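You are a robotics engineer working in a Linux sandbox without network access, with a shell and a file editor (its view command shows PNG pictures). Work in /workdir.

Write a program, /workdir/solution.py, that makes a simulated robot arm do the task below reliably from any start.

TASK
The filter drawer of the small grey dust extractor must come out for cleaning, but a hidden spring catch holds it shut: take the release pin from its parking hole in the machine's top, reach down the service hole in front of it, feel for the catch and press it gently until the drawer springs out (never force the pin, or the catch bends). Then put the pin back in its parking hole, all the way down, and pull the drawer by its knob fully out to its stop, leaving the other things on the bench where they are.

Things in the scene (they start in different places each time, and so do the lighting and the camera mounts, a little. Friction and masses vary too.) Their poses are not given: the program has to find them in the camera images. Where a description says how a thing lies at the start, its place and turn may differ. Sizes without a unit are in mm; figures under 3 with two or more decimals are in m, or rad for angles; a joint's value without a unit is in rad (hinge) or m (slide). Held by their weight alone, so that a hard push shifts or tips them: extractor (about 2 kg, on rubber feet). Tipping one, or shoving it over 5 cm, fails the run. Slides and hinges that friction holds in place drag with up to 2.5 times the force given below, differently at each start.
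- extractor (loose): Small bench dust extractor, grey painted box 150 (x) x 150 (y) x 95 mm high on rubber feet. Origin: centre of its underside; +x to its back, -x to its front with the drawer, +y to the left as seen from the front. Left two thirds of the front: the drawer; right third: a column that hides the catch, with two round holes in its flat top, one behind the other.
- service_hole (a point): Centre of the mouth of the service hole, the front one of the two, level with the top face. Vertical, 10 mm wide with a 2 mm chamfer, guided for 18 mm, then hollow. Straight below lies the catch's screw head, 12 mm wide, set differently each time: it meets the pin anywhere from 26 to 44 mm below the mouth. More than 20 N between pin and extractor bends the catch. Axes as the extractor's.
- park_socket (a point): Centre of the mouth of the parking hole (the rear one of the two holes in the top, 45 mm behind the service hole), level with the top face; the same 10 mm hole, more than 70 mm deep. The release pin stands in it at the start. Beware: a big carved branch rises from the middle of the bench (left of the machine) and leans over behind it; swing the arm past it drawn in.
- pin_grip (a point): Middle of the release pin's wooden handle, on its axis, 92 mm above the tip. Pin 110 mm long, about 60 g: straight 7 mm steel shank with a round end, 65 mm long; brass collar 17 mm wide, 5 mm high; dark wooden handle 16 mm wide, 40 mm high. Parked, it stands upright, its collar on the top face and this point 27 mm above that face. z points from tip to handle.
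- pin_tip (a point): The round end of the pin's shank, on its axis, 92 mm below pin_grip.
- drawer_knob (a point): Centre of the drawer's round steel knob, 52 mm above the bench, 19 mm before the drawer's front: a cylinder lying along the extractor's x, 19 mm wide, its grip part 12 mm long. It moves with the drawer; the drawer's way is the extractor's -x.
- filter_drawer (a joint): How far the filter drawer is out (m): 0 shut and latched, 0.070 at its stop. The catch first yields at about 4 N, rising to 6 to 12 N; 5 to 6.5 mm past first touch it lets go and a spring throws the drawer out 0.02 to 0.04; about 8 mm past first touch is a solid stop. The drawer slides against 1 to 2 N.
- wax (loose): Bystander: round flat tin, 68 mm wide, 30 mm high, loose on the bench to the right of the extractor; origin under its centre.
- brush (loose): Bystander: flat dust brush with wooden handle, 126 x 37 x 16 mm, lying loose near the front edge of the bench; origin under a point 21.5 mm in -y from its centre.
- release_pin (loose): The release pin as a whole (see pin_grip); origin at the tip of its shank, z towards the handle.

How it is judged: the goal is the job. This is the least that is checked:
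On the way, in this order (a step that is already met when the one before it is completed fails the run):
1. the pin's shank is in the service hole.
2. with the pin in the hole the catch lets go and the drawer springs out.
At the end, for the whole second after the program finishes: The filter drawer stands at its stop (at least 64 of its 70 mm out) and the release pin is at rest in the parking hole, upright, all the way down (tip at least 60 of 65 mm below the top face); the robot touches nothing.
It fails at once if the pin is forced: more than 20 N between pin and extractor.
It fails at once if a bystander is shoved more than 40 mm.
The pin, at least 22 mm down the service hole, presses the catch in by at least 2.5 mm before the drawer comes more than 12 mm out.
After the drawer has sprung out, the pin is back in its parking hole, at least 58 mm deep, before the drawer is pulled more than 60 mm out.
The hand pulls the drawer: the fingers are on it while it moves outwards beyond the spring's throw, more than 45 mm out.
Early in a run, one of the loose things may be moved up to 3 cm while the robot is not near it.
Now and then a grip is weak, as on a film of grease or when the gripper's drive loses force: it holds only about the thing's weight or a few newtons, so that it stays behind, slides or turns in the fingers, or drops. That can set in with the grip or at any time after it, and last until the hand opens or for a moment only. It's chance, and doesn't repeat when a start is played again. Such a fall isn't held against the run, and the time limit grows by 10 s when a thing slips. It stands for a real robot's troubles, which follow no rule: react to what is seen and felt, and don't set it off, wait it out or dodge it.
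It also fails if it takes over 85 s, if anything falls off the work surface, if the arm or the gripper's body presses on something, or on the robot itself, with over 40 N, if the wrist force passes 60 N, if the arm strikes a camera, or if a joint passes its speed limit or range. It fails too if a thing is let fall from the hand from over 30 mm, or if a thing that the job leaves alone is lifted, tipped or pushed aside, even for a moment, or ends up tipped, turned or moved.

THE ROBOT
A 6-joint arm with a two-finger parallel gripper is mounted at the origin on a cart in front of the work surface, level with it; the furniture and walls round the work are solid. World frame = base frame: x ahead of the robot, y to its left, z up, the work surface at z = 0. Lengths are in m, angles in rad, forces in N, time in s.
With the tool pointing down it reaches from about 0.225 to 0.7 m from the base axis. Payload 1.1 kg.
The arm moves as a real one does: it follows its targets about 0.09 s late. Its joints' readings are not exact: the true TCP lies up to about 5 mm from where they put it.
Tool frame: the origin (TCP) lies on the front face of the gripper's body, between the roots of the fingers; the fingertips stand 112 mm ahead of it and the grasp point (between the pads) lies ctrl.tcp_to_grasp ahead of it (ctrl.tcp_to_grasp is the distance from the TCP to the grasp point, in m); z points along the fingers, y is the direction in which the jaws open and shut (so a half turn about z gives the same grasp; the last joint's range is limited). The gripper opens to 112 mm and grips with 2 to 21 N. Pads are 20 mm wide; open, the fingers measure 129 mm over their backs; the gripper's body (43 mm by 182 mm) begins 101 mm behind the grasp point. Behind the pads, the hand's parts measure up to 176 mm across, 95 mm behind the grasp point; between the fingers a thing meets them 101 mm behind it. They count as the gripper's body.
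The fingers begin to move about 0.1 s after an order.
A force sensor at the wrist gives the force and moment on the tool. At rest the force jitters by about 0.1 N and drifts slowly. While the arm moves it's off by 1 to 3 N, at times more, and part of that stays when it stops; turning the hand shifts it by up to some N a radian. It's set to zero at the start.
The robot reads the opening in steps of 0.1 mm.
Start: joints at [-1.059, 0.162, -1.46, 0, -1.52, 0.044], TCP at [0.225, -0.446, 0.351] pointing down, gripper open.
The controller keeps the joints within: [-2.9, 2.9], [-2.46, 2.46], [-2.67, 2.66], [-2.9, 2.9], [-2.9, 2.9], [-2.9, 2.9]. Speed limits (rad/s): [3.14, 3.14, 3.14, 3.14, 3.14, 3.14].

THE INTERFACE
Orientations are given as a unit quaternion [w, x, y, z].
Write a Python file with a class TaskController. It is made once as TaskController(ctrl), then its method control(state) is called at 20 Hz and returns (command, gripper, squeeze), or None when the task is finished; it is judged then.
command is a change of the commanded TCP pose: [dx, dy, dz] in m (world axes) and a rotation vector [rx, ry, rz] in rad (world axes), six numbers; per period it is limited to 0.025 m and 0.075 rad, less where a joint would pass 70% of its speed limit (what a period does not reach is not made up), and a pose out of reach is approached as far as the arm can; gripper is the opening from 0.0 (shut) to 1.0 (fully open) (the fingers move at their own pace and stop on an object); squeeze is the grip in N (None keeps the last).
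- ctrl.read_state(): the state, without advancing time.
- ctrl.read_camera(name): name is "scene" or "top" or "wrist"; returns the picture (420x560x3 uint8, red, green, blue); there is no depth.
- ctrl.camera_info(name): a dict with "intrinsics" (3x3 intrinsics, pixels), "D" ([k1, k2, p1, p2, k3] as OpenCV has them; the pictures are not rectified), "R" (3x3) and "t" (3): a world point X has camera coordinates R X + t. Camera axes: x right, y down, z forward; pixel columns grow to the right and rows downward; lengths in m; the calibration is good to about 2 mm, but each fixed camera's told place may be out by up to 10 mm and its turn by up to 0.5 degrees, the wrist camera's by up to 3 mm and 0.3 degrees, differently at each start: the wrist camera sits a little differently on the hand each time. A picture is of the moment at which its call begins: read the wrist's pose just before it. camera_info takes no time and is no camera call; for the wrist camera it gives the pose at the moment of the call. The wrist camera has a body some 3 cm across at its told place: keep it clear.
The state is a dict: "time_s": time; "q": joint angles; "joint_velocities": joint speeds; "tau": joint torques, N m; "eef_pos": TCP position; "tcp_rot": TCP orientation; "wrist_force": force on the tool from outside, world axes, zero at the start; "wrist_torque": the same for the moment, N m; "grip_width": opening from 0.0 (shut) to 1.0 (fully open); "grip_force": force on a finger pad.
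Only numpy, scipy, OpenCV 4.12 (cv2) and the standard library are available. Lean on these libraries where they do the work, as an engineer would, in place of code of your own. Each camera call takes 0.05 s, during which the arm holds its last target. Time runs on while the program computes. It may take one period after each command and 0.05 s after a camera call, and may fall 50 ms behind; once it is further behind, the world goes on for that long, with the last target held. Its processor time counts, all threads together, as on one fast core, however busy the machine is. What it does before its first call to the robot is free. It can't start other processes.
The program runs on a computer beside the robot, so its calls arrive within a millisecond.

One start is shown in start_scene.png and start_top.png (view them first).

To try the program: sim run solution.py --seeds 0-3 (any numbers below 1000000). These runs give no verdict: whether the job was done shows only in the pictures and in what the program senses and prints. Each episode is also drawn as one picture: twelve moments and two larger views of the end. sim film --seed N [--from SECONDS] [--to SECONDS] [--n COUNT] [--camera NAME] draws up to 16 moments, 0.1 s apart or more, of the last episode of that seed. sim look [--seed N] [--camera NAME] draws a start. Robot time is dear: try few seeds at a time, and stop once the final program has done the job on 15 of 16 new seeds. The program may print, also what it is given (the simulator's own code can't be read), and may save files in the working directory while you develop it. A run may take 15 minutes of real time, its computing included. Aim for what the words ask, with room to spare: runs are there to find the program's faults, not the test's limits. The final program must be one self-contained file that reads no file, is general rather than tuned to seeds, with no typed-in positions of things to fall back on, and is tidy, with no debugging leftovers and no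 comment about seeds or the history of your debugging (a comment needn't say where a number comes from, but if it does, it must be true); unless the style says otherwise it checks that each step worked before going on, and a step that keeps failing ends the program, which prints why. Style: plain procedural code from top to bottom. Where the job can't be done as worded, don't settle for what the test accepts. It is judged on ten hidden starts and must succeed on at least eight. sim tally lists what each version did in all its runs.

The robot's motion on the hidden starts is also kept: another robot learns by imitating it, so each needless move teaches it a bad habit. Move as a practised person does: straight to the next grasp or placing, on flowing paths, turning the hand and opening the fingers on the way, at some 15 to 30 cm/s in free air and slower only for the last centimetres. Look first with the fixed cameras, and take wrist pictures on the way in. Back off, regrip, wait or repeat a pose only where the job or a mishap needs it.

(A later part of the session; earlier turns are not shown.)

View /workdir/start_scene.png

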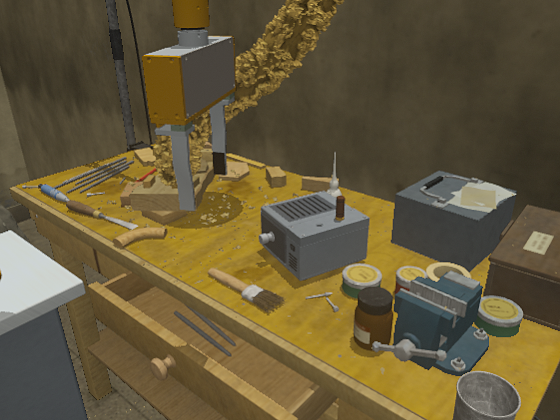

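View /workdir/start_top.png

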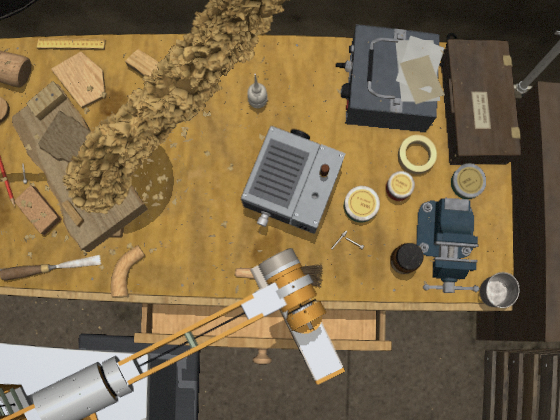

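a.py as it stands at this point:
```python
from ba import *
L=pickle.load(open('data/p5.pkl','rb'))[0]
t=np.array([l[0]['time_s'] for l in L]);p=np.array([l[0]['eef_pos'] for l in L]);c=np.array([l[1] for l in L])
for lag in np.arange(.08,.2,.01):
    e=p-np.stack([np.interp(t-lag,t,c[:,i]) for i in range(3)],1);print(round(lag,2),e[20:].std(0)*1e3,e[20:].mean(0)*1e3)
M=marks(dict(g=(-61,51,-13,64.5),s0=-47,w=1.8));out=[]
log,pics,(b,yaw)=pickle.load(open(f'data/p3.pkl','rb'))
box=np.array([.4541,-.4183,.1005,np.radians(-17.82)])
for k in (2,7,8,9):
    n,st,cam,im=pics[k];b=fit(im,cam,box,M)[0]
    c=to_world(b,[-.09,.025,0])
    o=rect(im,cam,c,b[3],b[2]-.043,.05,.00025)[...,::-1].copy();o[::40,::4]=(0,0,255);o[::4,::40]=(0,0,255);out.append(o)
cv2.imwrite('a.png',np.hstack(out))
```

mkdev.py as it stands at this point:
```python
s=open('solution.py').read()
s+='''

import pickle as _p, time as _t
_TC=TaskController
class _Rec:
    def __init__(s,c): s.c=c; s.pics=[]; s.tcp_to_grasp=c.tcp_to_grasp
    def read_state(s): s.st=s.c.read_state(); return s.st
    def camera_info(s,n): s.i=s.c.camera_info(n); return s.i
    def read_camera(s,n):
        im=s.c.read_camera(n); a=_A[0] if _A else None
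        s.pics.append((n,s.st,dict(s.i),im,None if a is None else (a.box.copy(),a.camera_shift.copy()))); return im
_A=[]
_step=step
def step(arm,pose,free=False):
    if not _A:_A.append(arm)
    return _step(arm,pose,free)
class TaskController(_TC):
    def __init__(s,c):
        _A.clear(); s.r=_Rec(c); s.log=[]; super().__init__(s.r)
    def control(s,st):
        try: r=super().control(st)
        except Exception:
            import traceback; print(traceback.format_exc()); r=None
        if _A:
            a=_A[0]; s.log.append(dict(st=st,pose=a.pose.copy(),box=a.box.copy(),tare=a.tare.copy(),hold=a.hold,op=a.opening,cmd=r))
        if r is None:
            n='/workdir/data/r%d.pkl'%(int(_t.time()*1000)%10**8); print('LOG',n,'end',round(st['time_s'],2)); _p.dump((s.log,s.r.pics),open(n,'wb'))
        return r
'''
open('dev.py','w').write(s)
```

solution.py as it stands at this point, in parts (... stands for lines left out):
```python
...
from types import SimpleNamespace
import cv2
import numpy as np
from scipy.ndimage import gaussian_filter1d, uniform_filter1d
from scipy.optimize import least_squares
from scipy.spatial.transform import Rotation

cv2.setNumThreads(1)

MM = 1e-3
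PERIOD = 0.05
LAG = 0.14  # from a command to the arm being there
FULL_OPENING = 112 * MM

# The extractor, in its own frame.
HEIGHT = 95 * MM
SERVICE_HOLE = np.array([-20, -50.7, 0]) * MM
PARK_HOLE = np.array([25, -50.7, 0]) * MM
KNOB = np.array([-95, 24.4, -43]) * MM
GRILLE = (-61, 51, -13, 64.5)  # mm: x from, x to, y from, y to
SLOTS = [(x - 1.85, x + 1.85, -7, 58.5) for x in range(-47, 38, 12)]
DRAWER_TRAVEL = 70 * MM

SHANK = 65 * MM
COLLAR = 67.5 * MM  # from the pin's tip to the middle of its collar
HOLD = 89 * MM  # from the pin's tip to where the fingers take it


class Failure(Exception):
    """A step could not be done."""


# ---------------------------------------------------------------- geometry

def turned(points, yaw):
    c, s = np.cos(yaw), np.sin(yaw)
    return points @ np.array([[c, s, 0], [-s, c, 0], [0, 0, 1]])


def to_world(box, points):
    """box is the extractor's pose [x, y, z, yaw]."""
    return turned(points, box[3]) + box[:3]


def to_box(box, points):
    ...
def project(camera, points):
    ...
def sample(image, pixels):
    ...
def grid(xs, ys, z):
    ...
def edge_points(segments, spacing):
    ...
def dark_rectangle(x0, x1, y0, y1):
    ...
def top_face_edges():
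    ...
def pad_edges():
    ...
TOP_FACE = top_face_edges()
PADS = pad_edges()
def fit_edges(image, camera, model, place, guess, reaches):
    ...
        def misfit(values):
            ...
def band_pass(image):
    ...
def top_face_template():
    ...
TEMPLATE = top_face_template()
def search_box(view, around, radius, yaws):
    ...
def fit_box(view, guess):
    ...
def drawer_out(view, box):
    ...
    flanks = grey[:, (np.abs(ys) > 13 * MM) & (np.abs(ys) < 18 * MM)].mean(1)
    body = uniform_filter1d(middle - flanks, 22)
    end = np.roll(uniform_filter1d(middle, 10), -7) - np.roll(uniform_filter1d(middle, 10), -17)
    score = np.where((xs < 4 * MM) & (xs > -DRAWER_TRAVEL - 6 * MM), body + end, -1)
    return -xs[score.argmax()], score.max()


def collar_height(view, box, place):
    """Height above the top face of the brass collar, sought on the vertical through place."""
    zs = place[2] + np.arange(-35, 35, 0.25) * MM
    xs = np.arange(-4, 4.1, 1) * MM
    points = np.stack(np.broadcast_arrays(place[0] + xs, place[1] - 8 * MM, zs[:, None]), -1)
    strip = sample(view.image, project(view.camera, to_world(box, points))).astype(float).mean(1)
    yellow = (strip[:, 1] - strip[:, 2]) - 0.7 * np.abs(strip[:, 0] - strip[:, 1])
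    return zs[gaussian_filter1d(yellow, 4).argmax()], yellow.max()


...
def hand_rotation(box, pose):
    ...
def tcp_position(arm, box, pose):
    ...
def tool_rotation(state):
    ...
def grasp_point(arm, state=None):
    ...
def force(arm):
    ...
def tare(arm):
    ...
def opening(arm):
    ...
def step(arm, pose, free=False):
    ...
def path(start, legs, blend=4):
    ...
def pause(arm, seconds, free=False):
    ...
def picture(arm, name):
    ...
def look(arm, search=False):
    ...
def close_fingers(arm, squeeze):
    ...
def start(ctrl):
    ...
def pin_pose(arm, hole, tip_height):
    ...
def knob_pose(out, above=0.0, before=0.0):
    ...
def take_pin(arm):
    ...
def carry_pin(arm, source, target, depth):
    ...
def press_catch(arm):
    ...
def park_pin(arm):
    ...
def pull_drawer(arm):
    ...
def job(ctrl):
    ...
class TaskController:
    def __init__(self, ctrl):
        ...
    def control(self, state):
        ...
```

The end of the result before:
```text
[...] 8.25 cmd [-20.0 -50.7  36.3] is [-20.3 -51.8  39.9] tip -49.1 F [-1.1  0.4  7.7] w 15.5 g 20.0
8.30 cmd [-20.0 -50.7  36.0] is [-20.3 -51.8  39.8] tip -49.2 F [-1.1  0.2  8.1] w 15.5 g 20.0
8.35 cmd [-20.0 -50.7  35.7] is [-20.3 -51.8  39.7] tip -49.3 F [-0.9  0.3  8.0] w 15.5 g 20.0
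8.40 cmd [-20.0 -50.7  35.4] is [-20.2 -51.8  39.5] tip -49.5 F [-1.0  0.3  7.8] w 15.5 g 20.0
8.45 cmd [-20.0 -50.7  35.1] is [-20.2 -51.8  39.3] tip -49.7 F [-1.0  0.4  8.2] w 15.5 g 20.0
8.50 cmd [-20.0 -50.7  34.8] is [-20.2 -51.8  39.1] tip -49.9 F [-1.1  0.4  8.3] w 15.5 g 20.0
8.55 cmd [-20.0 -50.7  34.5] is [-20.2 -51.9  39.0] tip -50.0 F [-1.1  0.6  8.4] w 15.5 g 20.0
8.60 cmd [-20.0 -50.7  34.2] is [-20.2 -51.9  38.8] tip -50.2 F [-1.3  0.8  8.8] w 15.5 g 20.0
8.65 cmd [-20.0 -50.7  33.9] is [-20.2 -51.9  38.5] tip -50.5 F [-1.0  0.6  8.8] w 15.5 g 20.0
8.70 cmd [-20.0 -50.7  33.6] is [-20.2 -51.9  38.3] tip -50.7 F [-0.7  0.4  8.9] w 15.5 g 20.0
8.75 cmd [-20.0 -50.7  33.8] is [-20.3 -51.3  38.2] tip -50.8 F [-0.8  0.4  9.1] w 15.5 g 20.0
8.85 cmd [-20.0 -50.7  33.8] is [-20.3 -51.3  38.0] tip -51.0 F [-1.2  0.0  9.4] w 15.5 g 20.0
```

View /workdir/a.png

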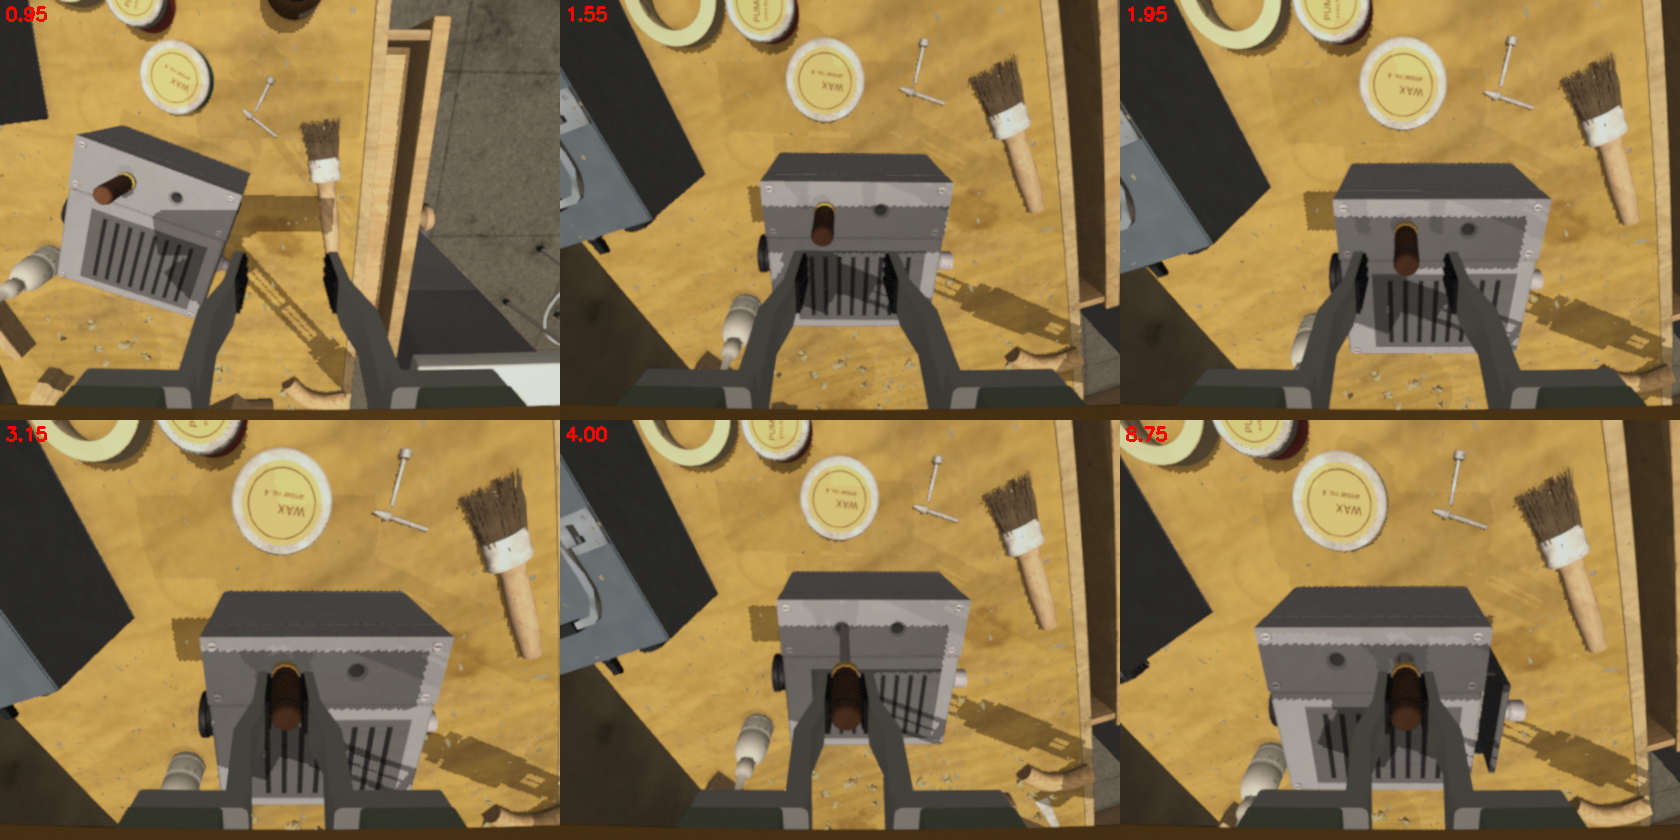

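```bash
cd /workdir; cat > a.py <<'E'
import pickle,numpy as np,solution as S
np.set_printoptions(precision=2,suppress=True,linewidth=200,floatmode='fixed')
log,pics=pickle.load(open('data/r18266636.pkl','rb'))
q0=[l['st']['q'] for l in log if l['st']['time_s']>4][0]
for l in log:
    st=l['st']
    if 3.2<st['time_s']<5.8: print('%.2f'%st['time_s'],np.degrees(st['q']-q0),np.degrees(st['joint_velocities']),st['tau'],np.degrees((S.tool_rotation(st)*S.hand_rotation(l['box'],l['pose']).inv()).as_rotvec()))
E
python3 a.py
```

```text
3.25 [ 0.19  1.01 -7.88 -0.02  8.68 -1.26] [-0.12 -0.01 -0.01  0.02  0.03  0.02] [ -0.73 -15.04   6.39  -0.38  -0.00  -0.03] [ 0.00 -0.02  0.01]
3.30 [ 0.18  1.01 -7.88 -0.02  8.68 -1.26] [-0.06 -0.00 -0.03  0.01 -0.01 -0.00] [ -0.61 -14.95   6.80  -0.42  -0.12  -0.09] [ 0.00 -0.03  0.00]
3.35 [ 0.18  1.01 -7.88 -0.01  8.66 -1.26] [-0.04  0.04 -0.00  0.29 -1.47 -0.54] [ -0.69 -15.47   7.91  -0.42  -0.49  -0.01] [ 0.02 -0.01  0.01]
3.40 [ 0.19  1.02 -7.85 -0.01  8.55 -1.56] [  0.25   0.64   2.21   0.03  -3.06 -15.23] [ -0.62 -16.25   9.16  -0.40  -0.83   0.01] [ 0.07 -0.01  0.33]
3.45 [ 0.19  1.03 -7.63  0.00  8.28 -1.57] [-0.14 -0.23  7.38  0.07 -8.34  6.37] [ -0.70 -17.52   9.36  -0.40  -1.09   0.12] [0.12 0.02 0.37]
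3.50 [ 0.19  1.02 -7.14 -0.00  7.73 -1.40] [  0.12  -0.11  11.66  -0.05 -12.62   3.10] [ -0.75 -18.92   8.78  -0.46  -1.11   0.04] [0.16 0.07 0.30]
3.55 [ 0.19  1.02 -6.51 -0.00  7.06 -1.24] [ -0.09   0.01  13.23   0.00 -14.18   3.22] [ -0.74 -20.30   8.79  -0.55  -1.05   0.11] [0.20 0.12 0.25]
3.60 [ 0.19  1.02 -5.82 -0.00  6.32 -1.08] [  0.07  -0.20  14.31  -0.04 -15.07   3.18] [ -0.75 -21.04   8.74  -0.57  -0.94   0.12] [0.24 0.16 0.21]
3.65 [ 0.19  0.99 -5.09 -0.00  5.55 -0.92] [ -0.08  -0.76  14.91   0.01 -15.55   3.10] [ -0.72 -21.13   8.89  -0.51  -1.00   0.02] [0.25 0.19 0.18]
3.70 [ 0.19  0.94 -4.33 -0.00  4.76 -0.77] [  0.05  -1.08  15.56  -0.05 -15.99   3.05] [ -0.73 -20.80   8.89  -0.54  -0.80   0.05] [0.24 0.19 0.15]
3.75 [ 0.19  0.89 -3.54 -0.00  3.96 -0.62] [ -0.06  -0.97  16.01   0.02 -16.06   2.99] [ -0.63 -20.56   8.87  -0.40  -0.65   0.16] [0.21 0.18 0.13]
3.80 [ 0.19  0.85 -2.73 -0.00  3.16 -0.47] [  0.03  -0.59  16.38   0.04 -16.00   2.98] [ -0.78 -20.63   8.91  -0.32  -0.61   0.03] [0.18 0.17 0.11]
3.85 [ 0.19  0.83 -1.90 -0.00  2.36 -0.32] [  0.01  -0.20  16.70  -0.02 -16.01   2.87] [ -0.73 -20.63   8.95  -0.33  -0.65   0.02] [0.14 0.16 0.09]
3.90 [ 0.19  0.82 -1.08 -0.00  1.58 -0.18] [ -0.04  -0.39  15.79  -0.01 -15.05   2.60] [ -0.91 -20.62   8.87  -0.11  -0.54   0.09] [0.10 0.14 0.08]
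3.95 [ 0.18  0.77 -0.36  0.01  0.88 -0.07] [ -0.18  -1.98  11.71   0.33 -12.39   1.81] [ -1.03 -20.46   8.74  -0.13  -0.45   0.09] [0.06 0.11 0.08]
4.00 [ 0.15  0.60  0.03  0.00  0.33 -0.00] [-1.23 -5.59  2.97  0.15 -8.12  0.33] [ -0.86 -20.39   8.67   0.04  -0.30   0.02] [0.04 0.11 0.07]
4.10 [0.00 0.00 0.00 0.00 0.00 0.00] [-1.56 -6.96 -5.31  0.11  1.72 -0.01] [ -0.41 -20.56   6.02   0.04  -0.07   0.09] [-0.14 -0.05 -0.04]
4.15 [-0.08 -0.50 -0.60  0.00  0.11 -0.10] [ -1.77 -12.69 -17.91   0.01   5.51  -3.12] [ -0.59 -20.56   6.24   0.09  -0.08  -0.02] [-0.15 -0.08 -0.04]
4.20 [-0.18 -1.23 -1.70  0.01  0.44 -0.28] [ -2.43 -16.40 -25.20  -0.15   7.86  -4.22] [ -0.98 -20.48   6.47  -0.03  -0.07  -0.04] [-0.13 -0.09 -0.01]
4.25 [-0.33 -2.10 -3.05  0.01  0.89 -0.51] [ -3.43 -18.15 -28.29   0.05   9.47  -4.80] [ -0.69 -20.22   6.44  -0.18  -0.02  -0.12] [-0.11 -0.10 -0.01]
4.30 [-0.51 -3.03 -4.50  0.00  1.38 -0.75] [ -3.50 -18.53 -29.15  -0.06   9.95  -5.03] [ -0.46 -19.83   6.48  -0.33  -0.01  -0.11] [-0.10 -0.11 -0.02]
4.35 [-0.68 -3.95 -5.95 -0.00  1.87 -1.01] [ -3.50 -18.34 -28.86  -0.46   9.84  -5.11] [ -0.57 -19.71   6.51  -0.26   0.09  -0.01] [-0.09 -0.12 -0.02]
4.40 [-0.86 -4.85 -7.37 -0.02  2.36 -1.26] [ -3.50 -17.52 -27.46  -0.45   9.32  -4.94] [ -0.53 -19.48   6.61  -0.40   0.04  -0.07] [-0.09 -0.12 -0.03]
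4.45 [-1.04 -5.69 -8.68 -0.05  2.81 -1.50] [ -3.46 -15.79 -24.74  -0.38   8.51  -4.56] [ -0.52 -19.07   6.46  -0.26   0.13  -0.07] [-0.09 -0.13 -0.04]
4.50 [-1.21 -6.41 -9.82 -0.06  3.21 -1.71] [ -3.38 -12.66 -20.37  -0.32   7.53  -3.83] [ -0.52 -18.48   6.58  -0.29   0.11  -0.05] [-0.10 -0.13 -0.07]
4.55 [ -1.37  -6.94 -10.72  -0.08   3.57  -1.88] [ -3.20  -8.67 -15.34  -0.34   6.91  -2.98] [ -0.51 -18.16   6.42  -0.29   0.15   0.05] [-0.12 -0.15 -0.12]
4.60 [ -1.53  -7.28 -11.38  -0.09   3.90  -2.01] [ -3.03  -4.68 -11.16  -0.23   6.24  -2.06] [ -0.53 -18.10   6.38  -0.32   0.10  -0.09] [-0.14 -0.16 -0.21]
4.65 [ -1.67  -7.43 -11.86  -0.11   4.20  -2.09] [-2.05 -1.73 -8.30 -2.11  5.58 -1.29] [  0.44 -18.39   6.48  -0.29  -0.01  -0.03] [-0.13 -0.14 -0.32]
4.70 [ -1.68  -7.48 -12.23  -0.27   4.47  -2.15] [ 0.79 -0.26 -6.61  0.07  5.02 -1.16] [  0.43 -18.88   6.51  -0.12   0.13  -0.03] [-0.20  0.02 -0.31]
4.75 [ -1.65  -7.47 -12.53  -0.14   4.72  -2.20] [ 1.34  0.17 -5.81 -4.03  4.92 -0.84] [  0.51 -18.65   6.52  -0.10  -0.03   0.02] [-0.07 -0.05 -0.27]
4.80 [ -1.61  -7.48 -12.80  -0.14   4.95  -2.24] [ 0.93 -0.02 -4.94 -0.88  4.68 -0.82] [  0.60 -18.26   6.70  -0.17   0.09  -0.03] [-0.04 -0.03 -0.22]
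4.85 [ -1.57  -7.48 -13.04  -0.11   5.19  -2.28] [ 0.54 -0.01 -4.84  2.17  4.81 -0.80] [  0.56 -18.10   6.54  -0.22   0.01   0.01] [-0.02 -0.06 -0.18]
4.90 [ -1.52  -7.48 -13.29  -0.11   5.44  -2.33] [ 1.28 -0.02 -5.08 -0.67  5.33 -1.58] [  0.54 -17.65   6.50  -0.20   0.00   0.00] [-0.03 -0.07 -0.13]
4.95 [ -1.45  -7.48 -13.57  -0.11   5.73  -2.37] [ 1.57 -0.00 -6.02 -0.04  6.23 -0.95] [  0.54 -17.13   6.45  -0.23  -0.04  -0.05] [-0.04 -0.07 -0.06]
5.00 [ -1.37  -7.48 -13.89  -0.12   6.06  -2.43] [ 1.51  0.04 -6.84 -0.03  7.00 -1.14] [  0.50 -16.56   6.44  -0.27   0.02   0.01] [-0.05 -0.08  0.02]
5.05 [ -1.30  -7.48 -14.24  -0.12   6.43  -2.48] [ 1.42  0.01 -7.29 -0.79  7.50 -1.06] [  0.55 -15.90   6.52  -0.29   0.02   0.02] [-0.06 -0.09  0.09]
5.10 [ -1.25  -7.48 -14.60  -0.16   6.79  -2.46] [ 0.55  0.03 -6.86 -0.77  7.06  2.82] [  0.57 -15.10   6.54  -0.23  -0.06  -0.11] [-0.09 -0.06  0.07]
5.15 [ -1.25  -7.47 -14.92  -0.17   7.12  -2.21] [-0.56  0.06 -5.60  0.74  5.63  4.55] [  0.35 -14.33   6.64  -0.18  -0.06  -0.03] [-0.09 -0.01 -0.23]
5.20 [ -1.29  -7.47 -15.15  -0.15   7.35  -2.36] [-1.03  0.23 -3.44  0.48  3.72 -1.77] [  0.20 -14.08   6.70  -0.24   0.02   0.02] [-0.08 -0.05 -0.17]
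5.25 [ -1.34  -7.45 -15.28  -0.15   7.50  -2.43] [-0.85  0.46 -1.89 -0.13  2.10 -1.29] [  0.06 -14.17   6.55  -0.11  -0.12  -0.08] [-0.09 -0.06 -0.17]
5.30 [ -1.38  -7.43 -15.35  -0.15   7.58  -2.49] [-0.82  0.47 -0.69  0.08  1.00 -0.89] [  0.06 -14.08   6.62  -0.09  -0.01  -0.02] [-0.08 -0.06 -0.17]
5.35 [ -1.42  -7.41 -15.37  -0.15   7.61  -2.53] [-0.71  0.41 -0.15  0.13  0.45 -0.71] [  0.01 -13.97   6.70  -0.08  -0.01  -0.04] [-0.08 -0.06 -0.17]
5.40 [ -1.44  -7.39 -15.37  -0.14   7.63  -2.57] [ 0.04  0.38  0.03 -0.01  0.15 -1.32] [  0.20 -13.89   6.65  -0.18   0.08  -0.00] [-0.07 -0.07 -0.15]
5.45 [ -1.43  -7.37 -15.37  -0.15   7.63  -2.64] [ 0.47  0.43 -0.04 -0.12  0.05 -1.12] [  0.26 -13.85   6.61  -0.20   0.02  -0.11] [-0.07 -0.07 -0.07]
5.50 [ -1.40  -7.35 -15.37  -0.15   7.63  -2.66] [ 0.44  0.40 -0.03  0.03  0.03 -0.13] [  0.22 -14.00   6.53  -0.07   0.06  -0.04] [-0.06 -0.05 -0.03]
5.55 [ -1.38  -7.33 -15.37  -0.15   7.64  -2.66] [ 0.39  0.28 -0.35 -0.01  0.69 -0.17] [  0.33 -13.99   6.41  -0.14   0.03  -0.05] [-0.05 -0.05 -0.00]
5.60 [ -1.36  -7.32 -15.41  -0.15   7.69  -2.67] [ 0.35  0.37 -1.11  0.04  1.27 -0.29] [  0.23 -13.77   6.44  -0.14   0.02  -0.06] [-0.05 -0.05  0.02]
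5.65 [ -1.34  -7.30 -15.48  -0.15   7.77  -2.69] [ 0.29  0.48 -1.59  0.03  1.57 -0.29] [  0.27 -13.93   6.51  -0.18   0.00  -0.01] [-0.03 -0.03  0.04]
5.70 [ -1.33  -7.27 -15.56  -0.15   7.85  -2.70] [ 0.19  0.39 -1.70 -0.01  1.67 -0.33] [  0.15 -13.95   6.55  -0.18   0.01  -0.08] [-0.02 -0.02  0.05]
5.75 [ -1.32  -7.25 -15.65  -0.15   7.94  -2.72] [ 0.12  0.36 -1.64  0.04  1.76 -0.31] [  0.07 -14.07   6.59  -0.05   0.04  -0.05] [-0.01 -0.01  0.06]
```

```bash
cd /workdir; python3 - <<'E'
s=open('solution.py').read()
head=s[:s.index("def collar_height")]
head=head.replace('''COLLAR = 67.5 * MM  # from the pin's tip to the middle of its collar
HOLD = 89 * MM  # from the pin's tip to where the fingers take it


class Failure(Exception):
    """A step could not be done."""
''','''HOLD = 89 * MM  # from the pin's tip to where the fingers take it
CLEARANCE = 10 * MM  # of the pin's tip over the top face between the holes
CATCH_DEPTHS = (26 * MM, 44 * MM)
PRESS_LIMIT = 15.0  # N
ATTEMPTS = 5


class Mishap(Exception):
    """A step went wrong and is worth another try."""


class Failure(Exception):
    """The job cannot go on."""
''').replace('''LAG = 0.14  # from a command to the arm being there
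''','''START_TARGET = np.array([0.225, -0.446, 0.351])  # the TCP's commanded place at the start
''')
body='''def tip_height(view, box, near):
    """Height of the tip of a pin that stands upright at near, or None if none is seen there.

    The collar's lower rim is the first coloured thing met going up the pin from the grey box.
    """
    zs = np.arange(-12 * MM, near[2] + SHANK + 20 * MM, 0.25 * MM)
    xs = near[0] + np.arange(-4, 4.1, 1) * MM
    points = np.stack(np.broadcast_arrays(xs, near[1] - 8.2 * MM, zs[:, None]), -1)
    red, _, blue = sample(view.image, project(view.camera, to_world(box, points))).mean(1).T
    coloured = (red - blue) / (red + blue + 10) > 0.22
    starts = np.flatnonzero(coloured & (uniform_filter1d(coloured * 1.0, 60, origin=-30) > 0.8))
    return zs[starts[0]] - SHANK if len(starts) and starts[0] > 0 else None


# ---------------------------------------------------------------- the arm

def hand_rotation(box, pose):
    return Rotation.from_euler("ZYX", [box[3] + pose[3], pose[4], np.pi])


def tool_rotation(state):
    return Rotation.from_quat(state["tcp_rot"], scalar_first=True)


def grasp_point(arm, state=None):
    """Where the grasp point is, in the extractor's frame."""
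    state = state or arm.state
    return to_box(arm.box, state["eef_pos"] + tool_rotation(state).apply([0, 0, arm.ctrl.tcp_to_grasp]))


def force(arm):
    """Force on the tool since the last tare, in the extractor's axes."""
    return turned(np.mean(arm.forces[-2:], axis=0) - arm.tare, -arm.box[3])


def tare(arm):
    arm.tare = np.mean(arm.forces[-5:], axis=0)


def opening(arm):
    return arm.state["grip_width"] * FULL_OPENING


def step(arm, pose):
    """Command one period's motion to pose, easing in the latest estimate of the extractor's place."""
    arm.pose = np.array(pose, float)
    arm.easing += 0.4 * (arm.box - arm.easing)
    arm.frame += 0.4 * (arm.easing - arm.frame)
    rotation = hand_rotation(arm.frame, arm.pose)
    move = to_world(arm.frame, arm.pose[:3]) - rotation.apply([0, 0, arm.ctrl.tcp_to_grasp]) - arm.position
    turn = (rotation * arm.rotation.inv()).as_rotvec()
    share = 1 / max(1, np.linalg.norm(move) / 0.022, np.linalg.norm(turn) / 0.072)
    arm.position = arm.position + share * move
    arm.rotation = Rotation.from_rotvec(share * turn) * arm.rotation
    arm.state = yield share * np.r_[move, turn], arm.opening / FULL_OPENING, arm.squeeze
    arm.forces.append(arm.state["wrist_force"])


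def offset(pose, x=0.0, y=0.0, z=0.0):
    return pose + np.array([x, y, z, 0, 0])


def path(start, legs, blend=3):
    """Poses, one per period, through (pose, speed) legs; corners are rounded over blend periods."""
    poses, times = [start], [0.0]
    for pose, speed in legs:
        change = pose - poses[-1]
        times.append(times[-1] + max(np.linalg.norm(change[:3]) / speed, np.linalg.norm(change[3:]) / 1.3, 1e-3))
        poses.append(pose)
    clock = np.arange(1 - blend, times[-1] / PERIOD + blend - 1) * PERIOD
    route = np.column_stack([np.interp(clock, times, column) for column in np.transpose(poses)])
    route = gaussian_filter1d(route, blend / 2.2, axis=0, mode="nearest", radius=blend)
    return np.vstack([route[1:], poses[-1]])


def move(arm, legs, blend=3):
    for pose in path(arm.pose, legs, blend):
        yield from step(arm, pose)


def pause(arm, seconds):
    for _ in range(round(seconds / PERIOD)):
        yield from step(arm, arm.pose)


def line_up(arm, tolerance):
    """Hold the pose until the hand is over its commanded place, trimming an error that lasts."""
    for count in range(30):
        error = (grasp_point(arm) - arm.pose[:3]) * [1, 1, 0]
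        if np.linalg.norm(error) < tolerance:
            return
        if count > 12:
            arm.position = arm.position + 0.1 * turned(error, arm.box[3])
        yield from step(arm, arm.pose)


def halt(arm):
    """Take back the part of the command that the arm has not yet followed."""
    yield from step(arm, np.r_[grasp_point(arm), arm.pose[3:]])


def open_fingers(arm, width):
    """Open until the fingers are clear of what they held."""
    clear = min(max(opening(arm), 19 * MM) + 4 * MM, width - 1 * MM)
    arm.opening = width
    for _ in range(15):
        if opening(arm) > clear:
            return
        yield from step(arm, arm.pose)


def close_fingers(arm, squeeze, width):
    """Grip a thing of the given width, and check that it is there and firmly held."""
    tare(arm)
    arm.opening, arm.squeeze = 0.0, squeeze
    for count in range(20):
        before = opening(arm)
        yield from step(arm, arm.pose)
        if count > 2 and before - opening(arm) < 0.5 * MM:
            break
    if abs(opening(arm) - width) > 3 * MM:
        raise Mishap(f"the fingers closed to {opening(arm) / MM:.0f} mm")
    if arm.state["grip_force"] < squeeze / 2:
        raise Mishap("the grip is weak")


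def picture(arm, name="wrist"):
    state, camera = arm.ctrl.read_state(), dict(arm.ctrl.camera_info(name))
    image = arm.ctrl.read_camera(name)
    if name == "wrist":
        camera["t"] = camera["t"] + camera["R"] @ tool_rotation(state).apply(arm.camera_shift)
    arm.state = arm.ctrl.read_state()
    return SimpleNamespace(image=image, camera=camera, state=state)


def look(arm, search=False):
    """Take a wrist picture and update the extractor's pose from it."""
    view = picture(arm)
    guess = search_box(view, arm.box, 50 * MM, np.radians(np.arange(-12, 13, 4)))[0] if search else arm.box
    box, share = fit_box(view, guess)
    view.located = share > 0.4
    print(f"{view.state['time_s']:.2f} look", ((box - arm.box) * 1e3).round(1), round(share, 2))  #DBG
    if view.located:
        arm.box = box
    return view


# ---------------------------------------------------------------- finding things at the start

def start(ctrl):
    """Find the wrist camera's seat from the finger pads, and the extractor from above."""
    arm = SimpleNamespace(ctrl=ctrl, state=ctrl.read_state(), camera_shift=np.zeros(3), tare=np.zeros(3),
                          forces=[], opening=FULL_OPENING, squeeze=10.0, hold=None, clearance=CLEARANCE,
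                          catch_depths=CATCH_DEPTHS, drawer=0.0)
    view = picture(arm)
    tool = tool_rotation(view.state)
    shift, share = fit_edges(cv2.cvtColor(view.image, cv2.COLOR_RGB2GRAY), view.camera, PADS,
                             lambda shift, points: tool.apply(points + shift) + view.state["eef_pos"],
                             np.zeros(3), (7, 4, 2))
    if share > 0.5:
        arm.camera_shift = shift
    print("pads", (shift * 1e3).round(1), share)  #DBG

    view = picture(arm, "top")
    eye, axis = -view.camera["R"].T @ view.camera["t"], view.camera["R"][2]
    middle = eye + axis * (HEIGHT - eye[2]) / axis[2]
    arm.box, score = search_box(view, np.r_[middle, 0], 0.19, np.radians(np.arange(-68, 33, 4)))
    print("top", arm.box.round(3), round(score, 2))  #DBG
    if score < 0.45:
        raise Failure("the extractor is not seen from above")
    arm.frame, arm.easing = arm.box.copy(), arm.box.copy()

    heading = tool.as_euler("ZYX")[0]
    arm.position, arm.rotation = START_TARGET, Rotation.from_euler("ZYX", [heading, 0, np.pi])
    arm.pose = np.r_[to_box(arm.box, START_TARGET - [0, 0, ctrl.tcp_to_grasp]), heading - arm.box[3], 0]
    # Leaning to the right keeps the wrist off the branch, but costs reach.
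    arm.lean = np.radians(np.interp(np.linalg.norm(to_world(arm.box, PARK_HOLE)[:2]), [0.66, 0.72], [15, 6]))
    return arm


# ---------------------------------------------------------------- the pin

def pin_pose(arm, hole, tip):
    """Hand pose for the pin's tip at a height on a hole's axis, the jaws along the line of the holes."""
    hold = [0, 0, HOLD] if arm.hold is None else arm.hold
    return np.r_[hole + [0, 0, tip] + hold, -np.pi / 2, arm.lean]


def pin_tip(arm, state=None):
    return grasp_point(arm, state) - arm.hold


def nearest_hole(arm):
    return min((PARK_HOLE, SERVICE_HOLE), key=lambda hole: abs(hole[0] - grasp_point(arm)[0]))


def check_pin_held(arm):
    if opening(arm) < 13 * MM:
        arm.hold = None
        raise Mishap("the pin slipped out of the fingers")


def measure_slide(arm, view):
    """How far the pin has slid down in the fingers since the last look; updates the hold."""
    expected = pin_tip(arm, view.state)
    seen = tip_height(view, arm.box, expected)
    print(f"{view.state['time_s']:.2f} tip", (expected * 1e3).round(1), seen and round(seen * 1e3, 1))  #DBG
    if seen is None:
        return 0.0
    arm.hold[2] += expected[2] - seen
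    return expected[2] - seen


def approach_pin(arm):
    """Fly from the start to the parked pin, refining the extractor's pose on the way in."""
    grasp = pin_pose(arm, PARK_HOLE, -SHANK)
    legs = [(offset(grasp, x=-0.025, z=0.08), 0.26), (offset(grasp, z=0.055), 0.13),
            (offset(grasp, z=0.015), 0.09), (grasp, 0.05)]
    looks, located = [0.15, 0.065, 0.025], False
    arm.opening = 46 * MM
    for pose in path(arm.pose, legs, 5):
        distance = np.linalg.norm(pose[:3] - grasp[:3])
        yield from step(arm, pose)
        if looks and distance < looks[0]:
            located |= look(arm, search=looks.pop(0) > 0.05).located
        if 0.028 < distance < 0.042:
            if not located:
                raise Failure("the wrist camera does not find the extractor")
            yield from line_up(arm, 7 * MM)
        if distance < 0.012:
            arm.opening = 28 * MM


def grip_pin(arm, hole, tip):
    """Close the fingers on the pin that stands in hole, its tip at the given height."""
    yield from line_up(arm, 2 * MM)
    yield from close_fingers(arm, 20, 16 * MM)
    arm.hold = (grasp_point(arm) - hole - [0, 0, tip]) * [0, 1, 1]
    print(f"{arm.state['time_s']:.2f} grip", (arm.hold * 1e3).round(1), force(arm).round(1))  #DBG


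def find_pin(arm):
    """The hole the free pin stands in and the height of its tip."""
    view = look(arm)
    for hole, highest in ((PARK_HOLE, -SHANK), (SERVICE_HOLE, -CATCH_DEPTHS[0])):
        tip = tip_height(view, arm.box, hole + [0, 0, highest])
        print("find", hole, tip)  #DBG
        if tip is not None:
            return hole, -SHANK if hole is PARK_HOLE else np.clip(tip, -arm.catch_depths[1], -arm.catch_depths[0])
    raise Failure("the pin has fallen and stands in neither hole")


def regrip_pin(arm):
    """Let the pin stand in a hole, unless it has dropped into one, and take it afresh."""
    if arm.hold is not None:
        hole = nearest_hole(arm)
        if pin_tip(arm)[2] > -3 * MM:
            yield from carry_pin(arm, hole, watch=False)
        yield from lower_pin(arm, hole)
    arm.hold = None
    yield from open_fingers(arm, 34 * MM)
    hole, tip = find_pin(arm)
    grasp = pin_pose(arm, hole, tip)
    legs = [(grasp, 0.08)]
    if abs(grasp[0] - arm.pose[0]) > 5 * MM:
        over = max(arm.pose[2], grasp[2] + 42 * MM)
        legs = [(offset(pose, z=over - pose[2]), 0.12) for pose in (arm.pose, grasp)] + legs
    yield from move(arm, legs)
    yield from pause(arm, 0.1)
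    yield from grip_pin(arm, hole, tip)
    if hole is SERVICE_HOLE:
        arm.clearance = CLEARANCE + 4 * MM  # the pin may lean there, which blurs its height


def carry_pin(arm, target, watch=True):
    """Lift the pin out of its hole and bring its tip just over the target hole."""
    over = pin_pose(arm, target, arm.clearance)
    lifted = offset(arm.pose, z=over[2] - arm.pose[2])
    legs = [(lifted, 0.12), (0.25 * lifted + 0.75 * over, 0.085), (offset(over, z=-4 * MM), 0.04)]
    for pose in path(arm.pose, legs):
        yield from step(arm, pose)
        check_pin_held(arm)
        if np.linalg.norm(force(arm)[:2]) > 7 or force(arm)[2] < -10:
            yield from halt(arm)
            measure_slide(arm, picture(arm))
            raise Mishap("the pin snagged")
        if watch and lifted[2] - pose[2] < 5 * MM:
            watch = False
            if measure_slide(arm, picture(arm)) > 5 * MM:
                raise Mishap("the pin slid down in the fingers")
    measure_slide(arm, look(arm))
    yield from line_up(arm, 2.5 * MM)


def lower_pin(arm, hole):
    """Lower the pin into the hole under it until it is felt to rest, on its collar or on the catch."""
    first, last = (SHANK, SHANK) if hole is PARK_HOLE else arm.catch_depths
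    for aside in np.array([0, 0, 5, -10, 15, -20]) * MM:
        if pin_tip(arm)[2] > 0:
            arm.hold[1] += aside
            tare(arm)
        legs = [(pin_pose(arm, hole, tip), speed)
                for tip, speed in ((-4 * MM, 0.035), (5 * MM - first, 0.07), (-last - 4 * MM, 0.022))
                if tip < arm.pose[2] - arm.hold[2]]
        if aside:
            legs.insert(0, (pin_pose(arm, hole, 5 * MM), 0.04))
        for pose in path(arm.pose, legs, 2):
            yield from step(arm, pose)
            check_pin_held(arm)
            if force(arm)[2] > 3 or np.linalg.norm(force(arm)[:2]) > 8:
                break
        if pin_tip(arm)[2] > 4 * MM - first:
            yield from halt(arm)
            measure_slide(arm, picture(arm))
        print(f"{arm.state['time_s']:.2f} rest", (pin_tip(arm) * 1e3).round(1), force(arm).round(1))  #DBG
        if pin_tip(arm)[2] < 6 * MM - first:
            return
        if pin_tip(arm)[2] > -6 * MM:
            yield from move(arm, [(pin_pose(arm, hole, 6 * MM), 0.05)])
            yield from pause(arm, 0.15)
        else:
            arm.hold[:2] += np.clip(force(arm)[:2] * 0.3 * MM, -2 * MM, 2 * MM)
    raise Failure("the pin does not go down the hole")


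def drawer_has_sprung(arm, view):
    out, score = drawer_out(view, arm.box)
    print(f"{view.state['time_s']:.2f} drawer", round(out * 1e3, 1), round(score, 2), force(arm).round(1))  #DBG
    if out > 14 * MM and score > KNOB_SCORE:
        arm.drawer = out
    return arm.drawer > 0


def press_catch(arm):
    """Press on slowly from first touch, watching the drawer and the pin's seat in the fingers."""
    touch, slid = pin_tip(arm)[2], 0.0
    if abs(arm.hold[2] - HOLD) > 7 * MM:
        raise Mishap("the pin has slid in the fingers")
    for count in range(80):
        pressed = touch - pin_tip(arm)[2]
        if force(arm)[2] > PRESS_LIMIT or pin_tip(arm)[2] < -CATCH_DEPTHS[1] - 12 * MM:
            break
        yield from step(arm, offset(arm.pose, z=-PERIOD * (0.013 if pressed < 3 * MM else 0.009)))
        check_pin_held(arm)
        if pressed > 3 * MM and count % 2:
            view = picture(arm)
            if drawer_has_sprung(arm, view):
                depth = -pin_tip(arm)[2]
                arm.catch_depths = (max(depth - 10 * MM, CATCH_DEPTHS[0]), np.clip(depth - 3 * MM, *CATCH_DEPTHS))
                return
            slid -= measure_slide(arm, view)
            if slid > 4 * MM:
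                break
    yield from move(arm, [(np.r_[grasp_point(arm) + [0, 0, 6 * MM], arm.pose[3:]], 0.04)])
    if not drawer_has_sprung(arm, picture(arm)):
        raise Mishap("the pin gave way in the fingers" if slid > 4 * MM else "the catch did not let go")


def release_catch(arm, again):
    if again:
        yield from regrip_pin(arm)
    else:
        yield from approach_pin(arm)
        yield from grip_pin(arm, PARK_HOLE, -SHANK)
    if nearest_hole(arm) is PARK_HOLE:
        yield from carry_pin(arm, SERVICE_HOLE)
        yield from lower_pin(arm, SERVICE_HOLE)
    yield from press_catch(arm)


def park_pin(arm, again):
    if again and nearest_hole(arm) is PARK_HOLE and arm.hold is None:
        yield from open_fingers(arm, 44 * MM)
        if pin_is_parked(arm, look(arm)):
            return
    if again and (arm.hold is None or nearest_hole(arm) is SERVICE_HOLE):
        yield from regrip_pin(arm)
    if nearest_hole(arm) is SERVICE_HOLE or pin_tip(arm)[2] > -3 * MM:
        yield from carry_pin(arm, PARK_HOLE)
    yield from lower_pin(arm, PARK_HOLE)
    yield from halt(arm)
    arm.hold = None
    yield from open_fingers(arm, 44 * MM)
    if not pin_is_parked(arm, look(arm)):
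        raise Mishap("the pin is not all the way down")


def pin_is_parked(arm, view):
    tip = tip_height(view, arm.box, PARK_HOLE - [0, 0, SHANK])
    print("parked", tip)  #DBG
    return tip is not None and tip < 4 * MM - SHANK


# ---------------------------------------------------------------- the drawer

def knob_pose(out):
    """Hand pose on the knob, leaning back towards the robot and away from the branch."""
    return np.r_[KNOB - [out, 0, 0], 0, np.radians(-20)]


def watch_drawer(arm):
    """Update how far the drawer is out; False if the knob is not seen."""
    out, score = drawer_out(look(arm), arm.box)
    print("knob", round(out * 1e3, 1), round(score, 2))  #DBG
    if score > KNOB_SCORE:
        arm.drawer = out
    return score > KNOB_SCORE


def approach_knob(arm):
    """Rise off the pin, or off a knob that slipped, and come down round the knob."""
    grasp, planned, shift = knob_pose(arm.drawer), arm.drawer, 0.0
    legs = [(offset(grasp, z=0.018), 0.11), (grasp, 0.055)]
    if arm.pose[2] > 0:
        legs = [(offset(arm.pose, z=max(0.075 - arm.pose[2], 0)), 0.16), (offset(grasp, x=-0.008, z=0.075), 0.25)] + legs
    looks = [0.075, 0.035]
    for pose in path(arm.pose, legs, 5):
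        shift += 0.3 * (planned - arm.drawer - shift)
        yield from step(arm, offset(pose, x=shift))
        distance = np.linalg.norm(pose[:3] - grasp[:3])
        if looks and distance < looks[0]:
            looks.pop(0)
            watch_drawer(arm)
        if not looks and distance < 0.008:
            arm.opening = 32 * MM
    yield from line_up(arm, 2.5 * MM)


def pull_to_stop(arm):
    """Draw the knob out, the last stretch slowly, until the stop is felt or the knob slips."""
    hand_start, near_stop, drag = grasp_point(arm)[0], DRAWER_TRAVEL - arm.drawer - 8 * MM, []
    legs = [(offset(arm.pose, x=-max(near_stop, 0)), 0.09), (offset(arm.pose, x=-near_stop - 16 * MM), 0.025)]
    for pose in path(arm.pose, legs):
        yield from step(arm, pose)
        pull = force(arm)[0]
        if hand_start - grasp_point(arm)[0] < near_stop + 3 * MM:
            drag.append(pull)
        elif pull > np.median(drag[-5:] or [3.0]) + 3:
            break
        if pull > 11 or opening(arm) < 14 * MM:
            break
    print(f"{arm.state['time_s']:.2f} pulled", round((hand_start - grasp_point(arm)[0] + arm.drawer) * 1e3, 1), force(arm).round(1), np.round(drag[-5:], 1))  #DBG
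    yield from halt(arm)


def pull_drawer(arm, again):
    yield from open_fingers(arm, 44 * MM)
    yield from approach_knob(arm)
    yield from close_fingers(arm, 16, 19 * MM)
    yield from pull_to_stop(arm)
    yield from open_fingers(arm, 44 * MM)
    yield from move(arm, [(offset(arm.pose, x=-0.008, z=0.03), 0.12)])
    if not watch_drawer(arm) or arm.drawer < DRAWER_TRAVEL - 3.5 * MM:
        raise Mishap("the drawer is not seen at its stop")


# ---------------------------------------------------------------- the job

def job(ctrl):
    try:
        arm = start(ctrl)
        for stage in (release_catch, park_pin, pull_drawer):
            for attempt in range(ATTEMPTS):
                try:
                    yield from stage(arm, attempt > 0)
                    break
                except Mishap as mishap:
                    print(f"{arm.state['time_s']:.1f} s, {stage.__name__}: {mishap}")
            else:
                raise Failure(f"{stage.__name__} failed {ATTEMPTS} times")
        print("Done: the pin is parked and the drawer is at its stop.")
    except Failure as reason:
        print(f"Stopped: {reason}.")


'''
head=head.replace("DRAWER_TRAVEL = 70 * MM\n","DRAWER_TRAVEL = 70 * MM\nKNOB_SCORE = 1.1  # least match, of 2, that counts as seeing the knob\n")
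open('work.py','w').write(head+body+s[s.index("class TaskController"):])
m=open('mkdev.py').read()
m=m.replace("s=open('solution.py').read()","s=open('work.py').read()\nopen('solution.py','w').write(''.join(l for l in s.splitlines(True) if '#DBG' not in l))")
m=m.replace("pose,free=False","pose").replace("pose,free","pose").replace("hold=a.hold","hold=.089 if a.hold is None else a.hold[2]")
open('mkdev.py','w').write(m)
E
python3 mkdev.py; sim run dev.py --seeds 1,5
```

```text
seed 1: ran (16.72 s, 0.12 s of it while the program computed)
  peaks (forces smoothed over 0.04 s; joint_speed as a share of its limit): {'wrist_N': 8.59, 'joint_speed': 0.91}
  printed:
    pads [-0.8 -1.7 -0.6] 0.9375
    top [ 0.492 -0.308  0.095 -0.209] 0.86
    1.10 look [  8.  -12.3   2.8  -9. ] 0.86
    1.65 look [ 0.2  1.1 -0.1 -0. ] 0.7
    2.15 look [ 0.1  0.1  0.1 -0.4] 0.61
    3.10 grip [ 0.  -0.2 89.1] [-0.1  0.  -0.1]
    3.85 tip [ 24.6 -50.4   1.4] 2.5
    4.70 look [-0.1 -0.4 -0.1  0.5] 0.59
    4.70 tip [-19.6 -51.9   7.5] 7.5
    6.15 rest [-19.6 -50.9 -33.9] [-0.7  0.3  3.9]
    6.45 drawer 3.0 1.84 [-1.1  0.4  6.5]
    6.45 tip [-19.5 -51.1 -37.9] -37.7
    6.60 drawer 3.0 1.83 [-0.9  0.6  6.9]
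    6.60 tip [-19.5 -51.1 -38.3] -38.2
    6.75 drawer 15.0 1.82 [-1.1  0.2  7.2]
    7.35 tip [-19.9 -50.6  -3.9] -3.7
    8.20 look [-0.1  0.3  0.  -0.3] 0.53
    8.20 tip [ 25.2 -50.1   6.4] 6.0
    9.75 rest [ 25.6 -51.  -63.9] [ 0.  -0.2  4.2]
    10.00 look [0.3 0.1 0.1 1.2] 0.59
    parked -0.06449999999999999
    11.90 look [-0.9 -1.4  0.8 -0.8] 0.93
    knob 24.5 1.93
    12.35 look [-0.  -0.1 -0.1  0.4] 0.85
    knob 24.0 1.94
    14.55 pulled 73.5 [ 5.9 -1.1 -5.7] [3.7 2.8 2.3 2.6 2.3]
    15.30 look [-2.6  1.1 -0.2 -5. ] 0.39
    knob 74.0 1.94
    Done: the pin is parked and the drawer is at its stop.
    LOG /workdir/data/r18626237.pkl end 15.3
seed 5: ran (17.07 s, 0.07 s of it while the program computed)
  peaks (forces smoothed over 0.04 s; joint_speed as a share of its limit): {'wrist_N': 7.37, 'joint_speed': 0.5}
  printed:
    pads [2.4 0.9 1.1] 0.95
    top [ 0.492 -0.43   0.095 -0.419] 0.81
    1.02 look [ 2.6 -1.4  2.7 30.8] 0.98
    1.57 look [ 0.5  1.7  0.1 -1.2] 0.8
    2.08 look [ 0.2  0.3  0.1 -0.4] 0.79
    3.02 grip [ 0.  -0.1 89.1] [-0.1  0.1 -0.1]
    3.77 tip [ 24.6 -50.4   1. ] 2.8
    4.62 look [-0.3 -0.6 -0.3  0.5] 0.66
    4.62 tip [-19.3 -51.7   8.7] 8.5
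    6.42 rest [-19.4 -50.8 -41.7] [-0.2 -0.   3.5]
    6.72 drawer 3.0 1.8 [-0.  -0.5  6.5]
    6.72 tip [-19.4 -50.9 -45.3] -45.2
    6.88 drawer 3.0 1.8 [-0.4 -0.1  6.7]
    6.88 tip [-19.4 -51.  -45.9] -46.0
    7.03 drawer 3.5 1.81 [-0.5 -0.   6.9]
    7.03 tip [-19.4 -51.  -46.5] -46.5
    7.17 drawer 15.5 1.81 [-0.8 -0.4  7.2]
    7.83 tip [-19.9 -50.6  -6.3] -6.2
    8.72 look [ 0.   0.5  0.3 -0.2] 0.65
    8.72 tip [ 25.7 -49.3   6.3] 6.5
    10.32 rest [ 25.8 -51.  -63.4] [-0.4 -0.4  4.1]
    10.57 look [ 0.4  0.1 -0.1  0.2] 0.75
    parked -0.06424999999999999
    12.43 look [-1.2 -1.8  1.1  0.8] 0.93
    knob 25.0 1.92
    12.93 look [-0.1 -0.2 -0.1  0. ] 0.81
    knob 24.5 1.95
    14.97 pulled 72.1 [ 6.4 -2.2 -3.8] [4.5 4.  2.8 2.8 3. ]
    15.72 look [-1.5  0.6 -0.  -5.9] 0.35
    knob 72.5 1.96
    Done: the pin is parked and the drawer is at its stop.
    LOG /workdir/data/r18628808.pkl end 15.72
seed 1 drawn, picture: /workdir/pics/film_13_1.png
seed 5 drawn, picture: /workdir/pics/film_13_5.png
2 run
```

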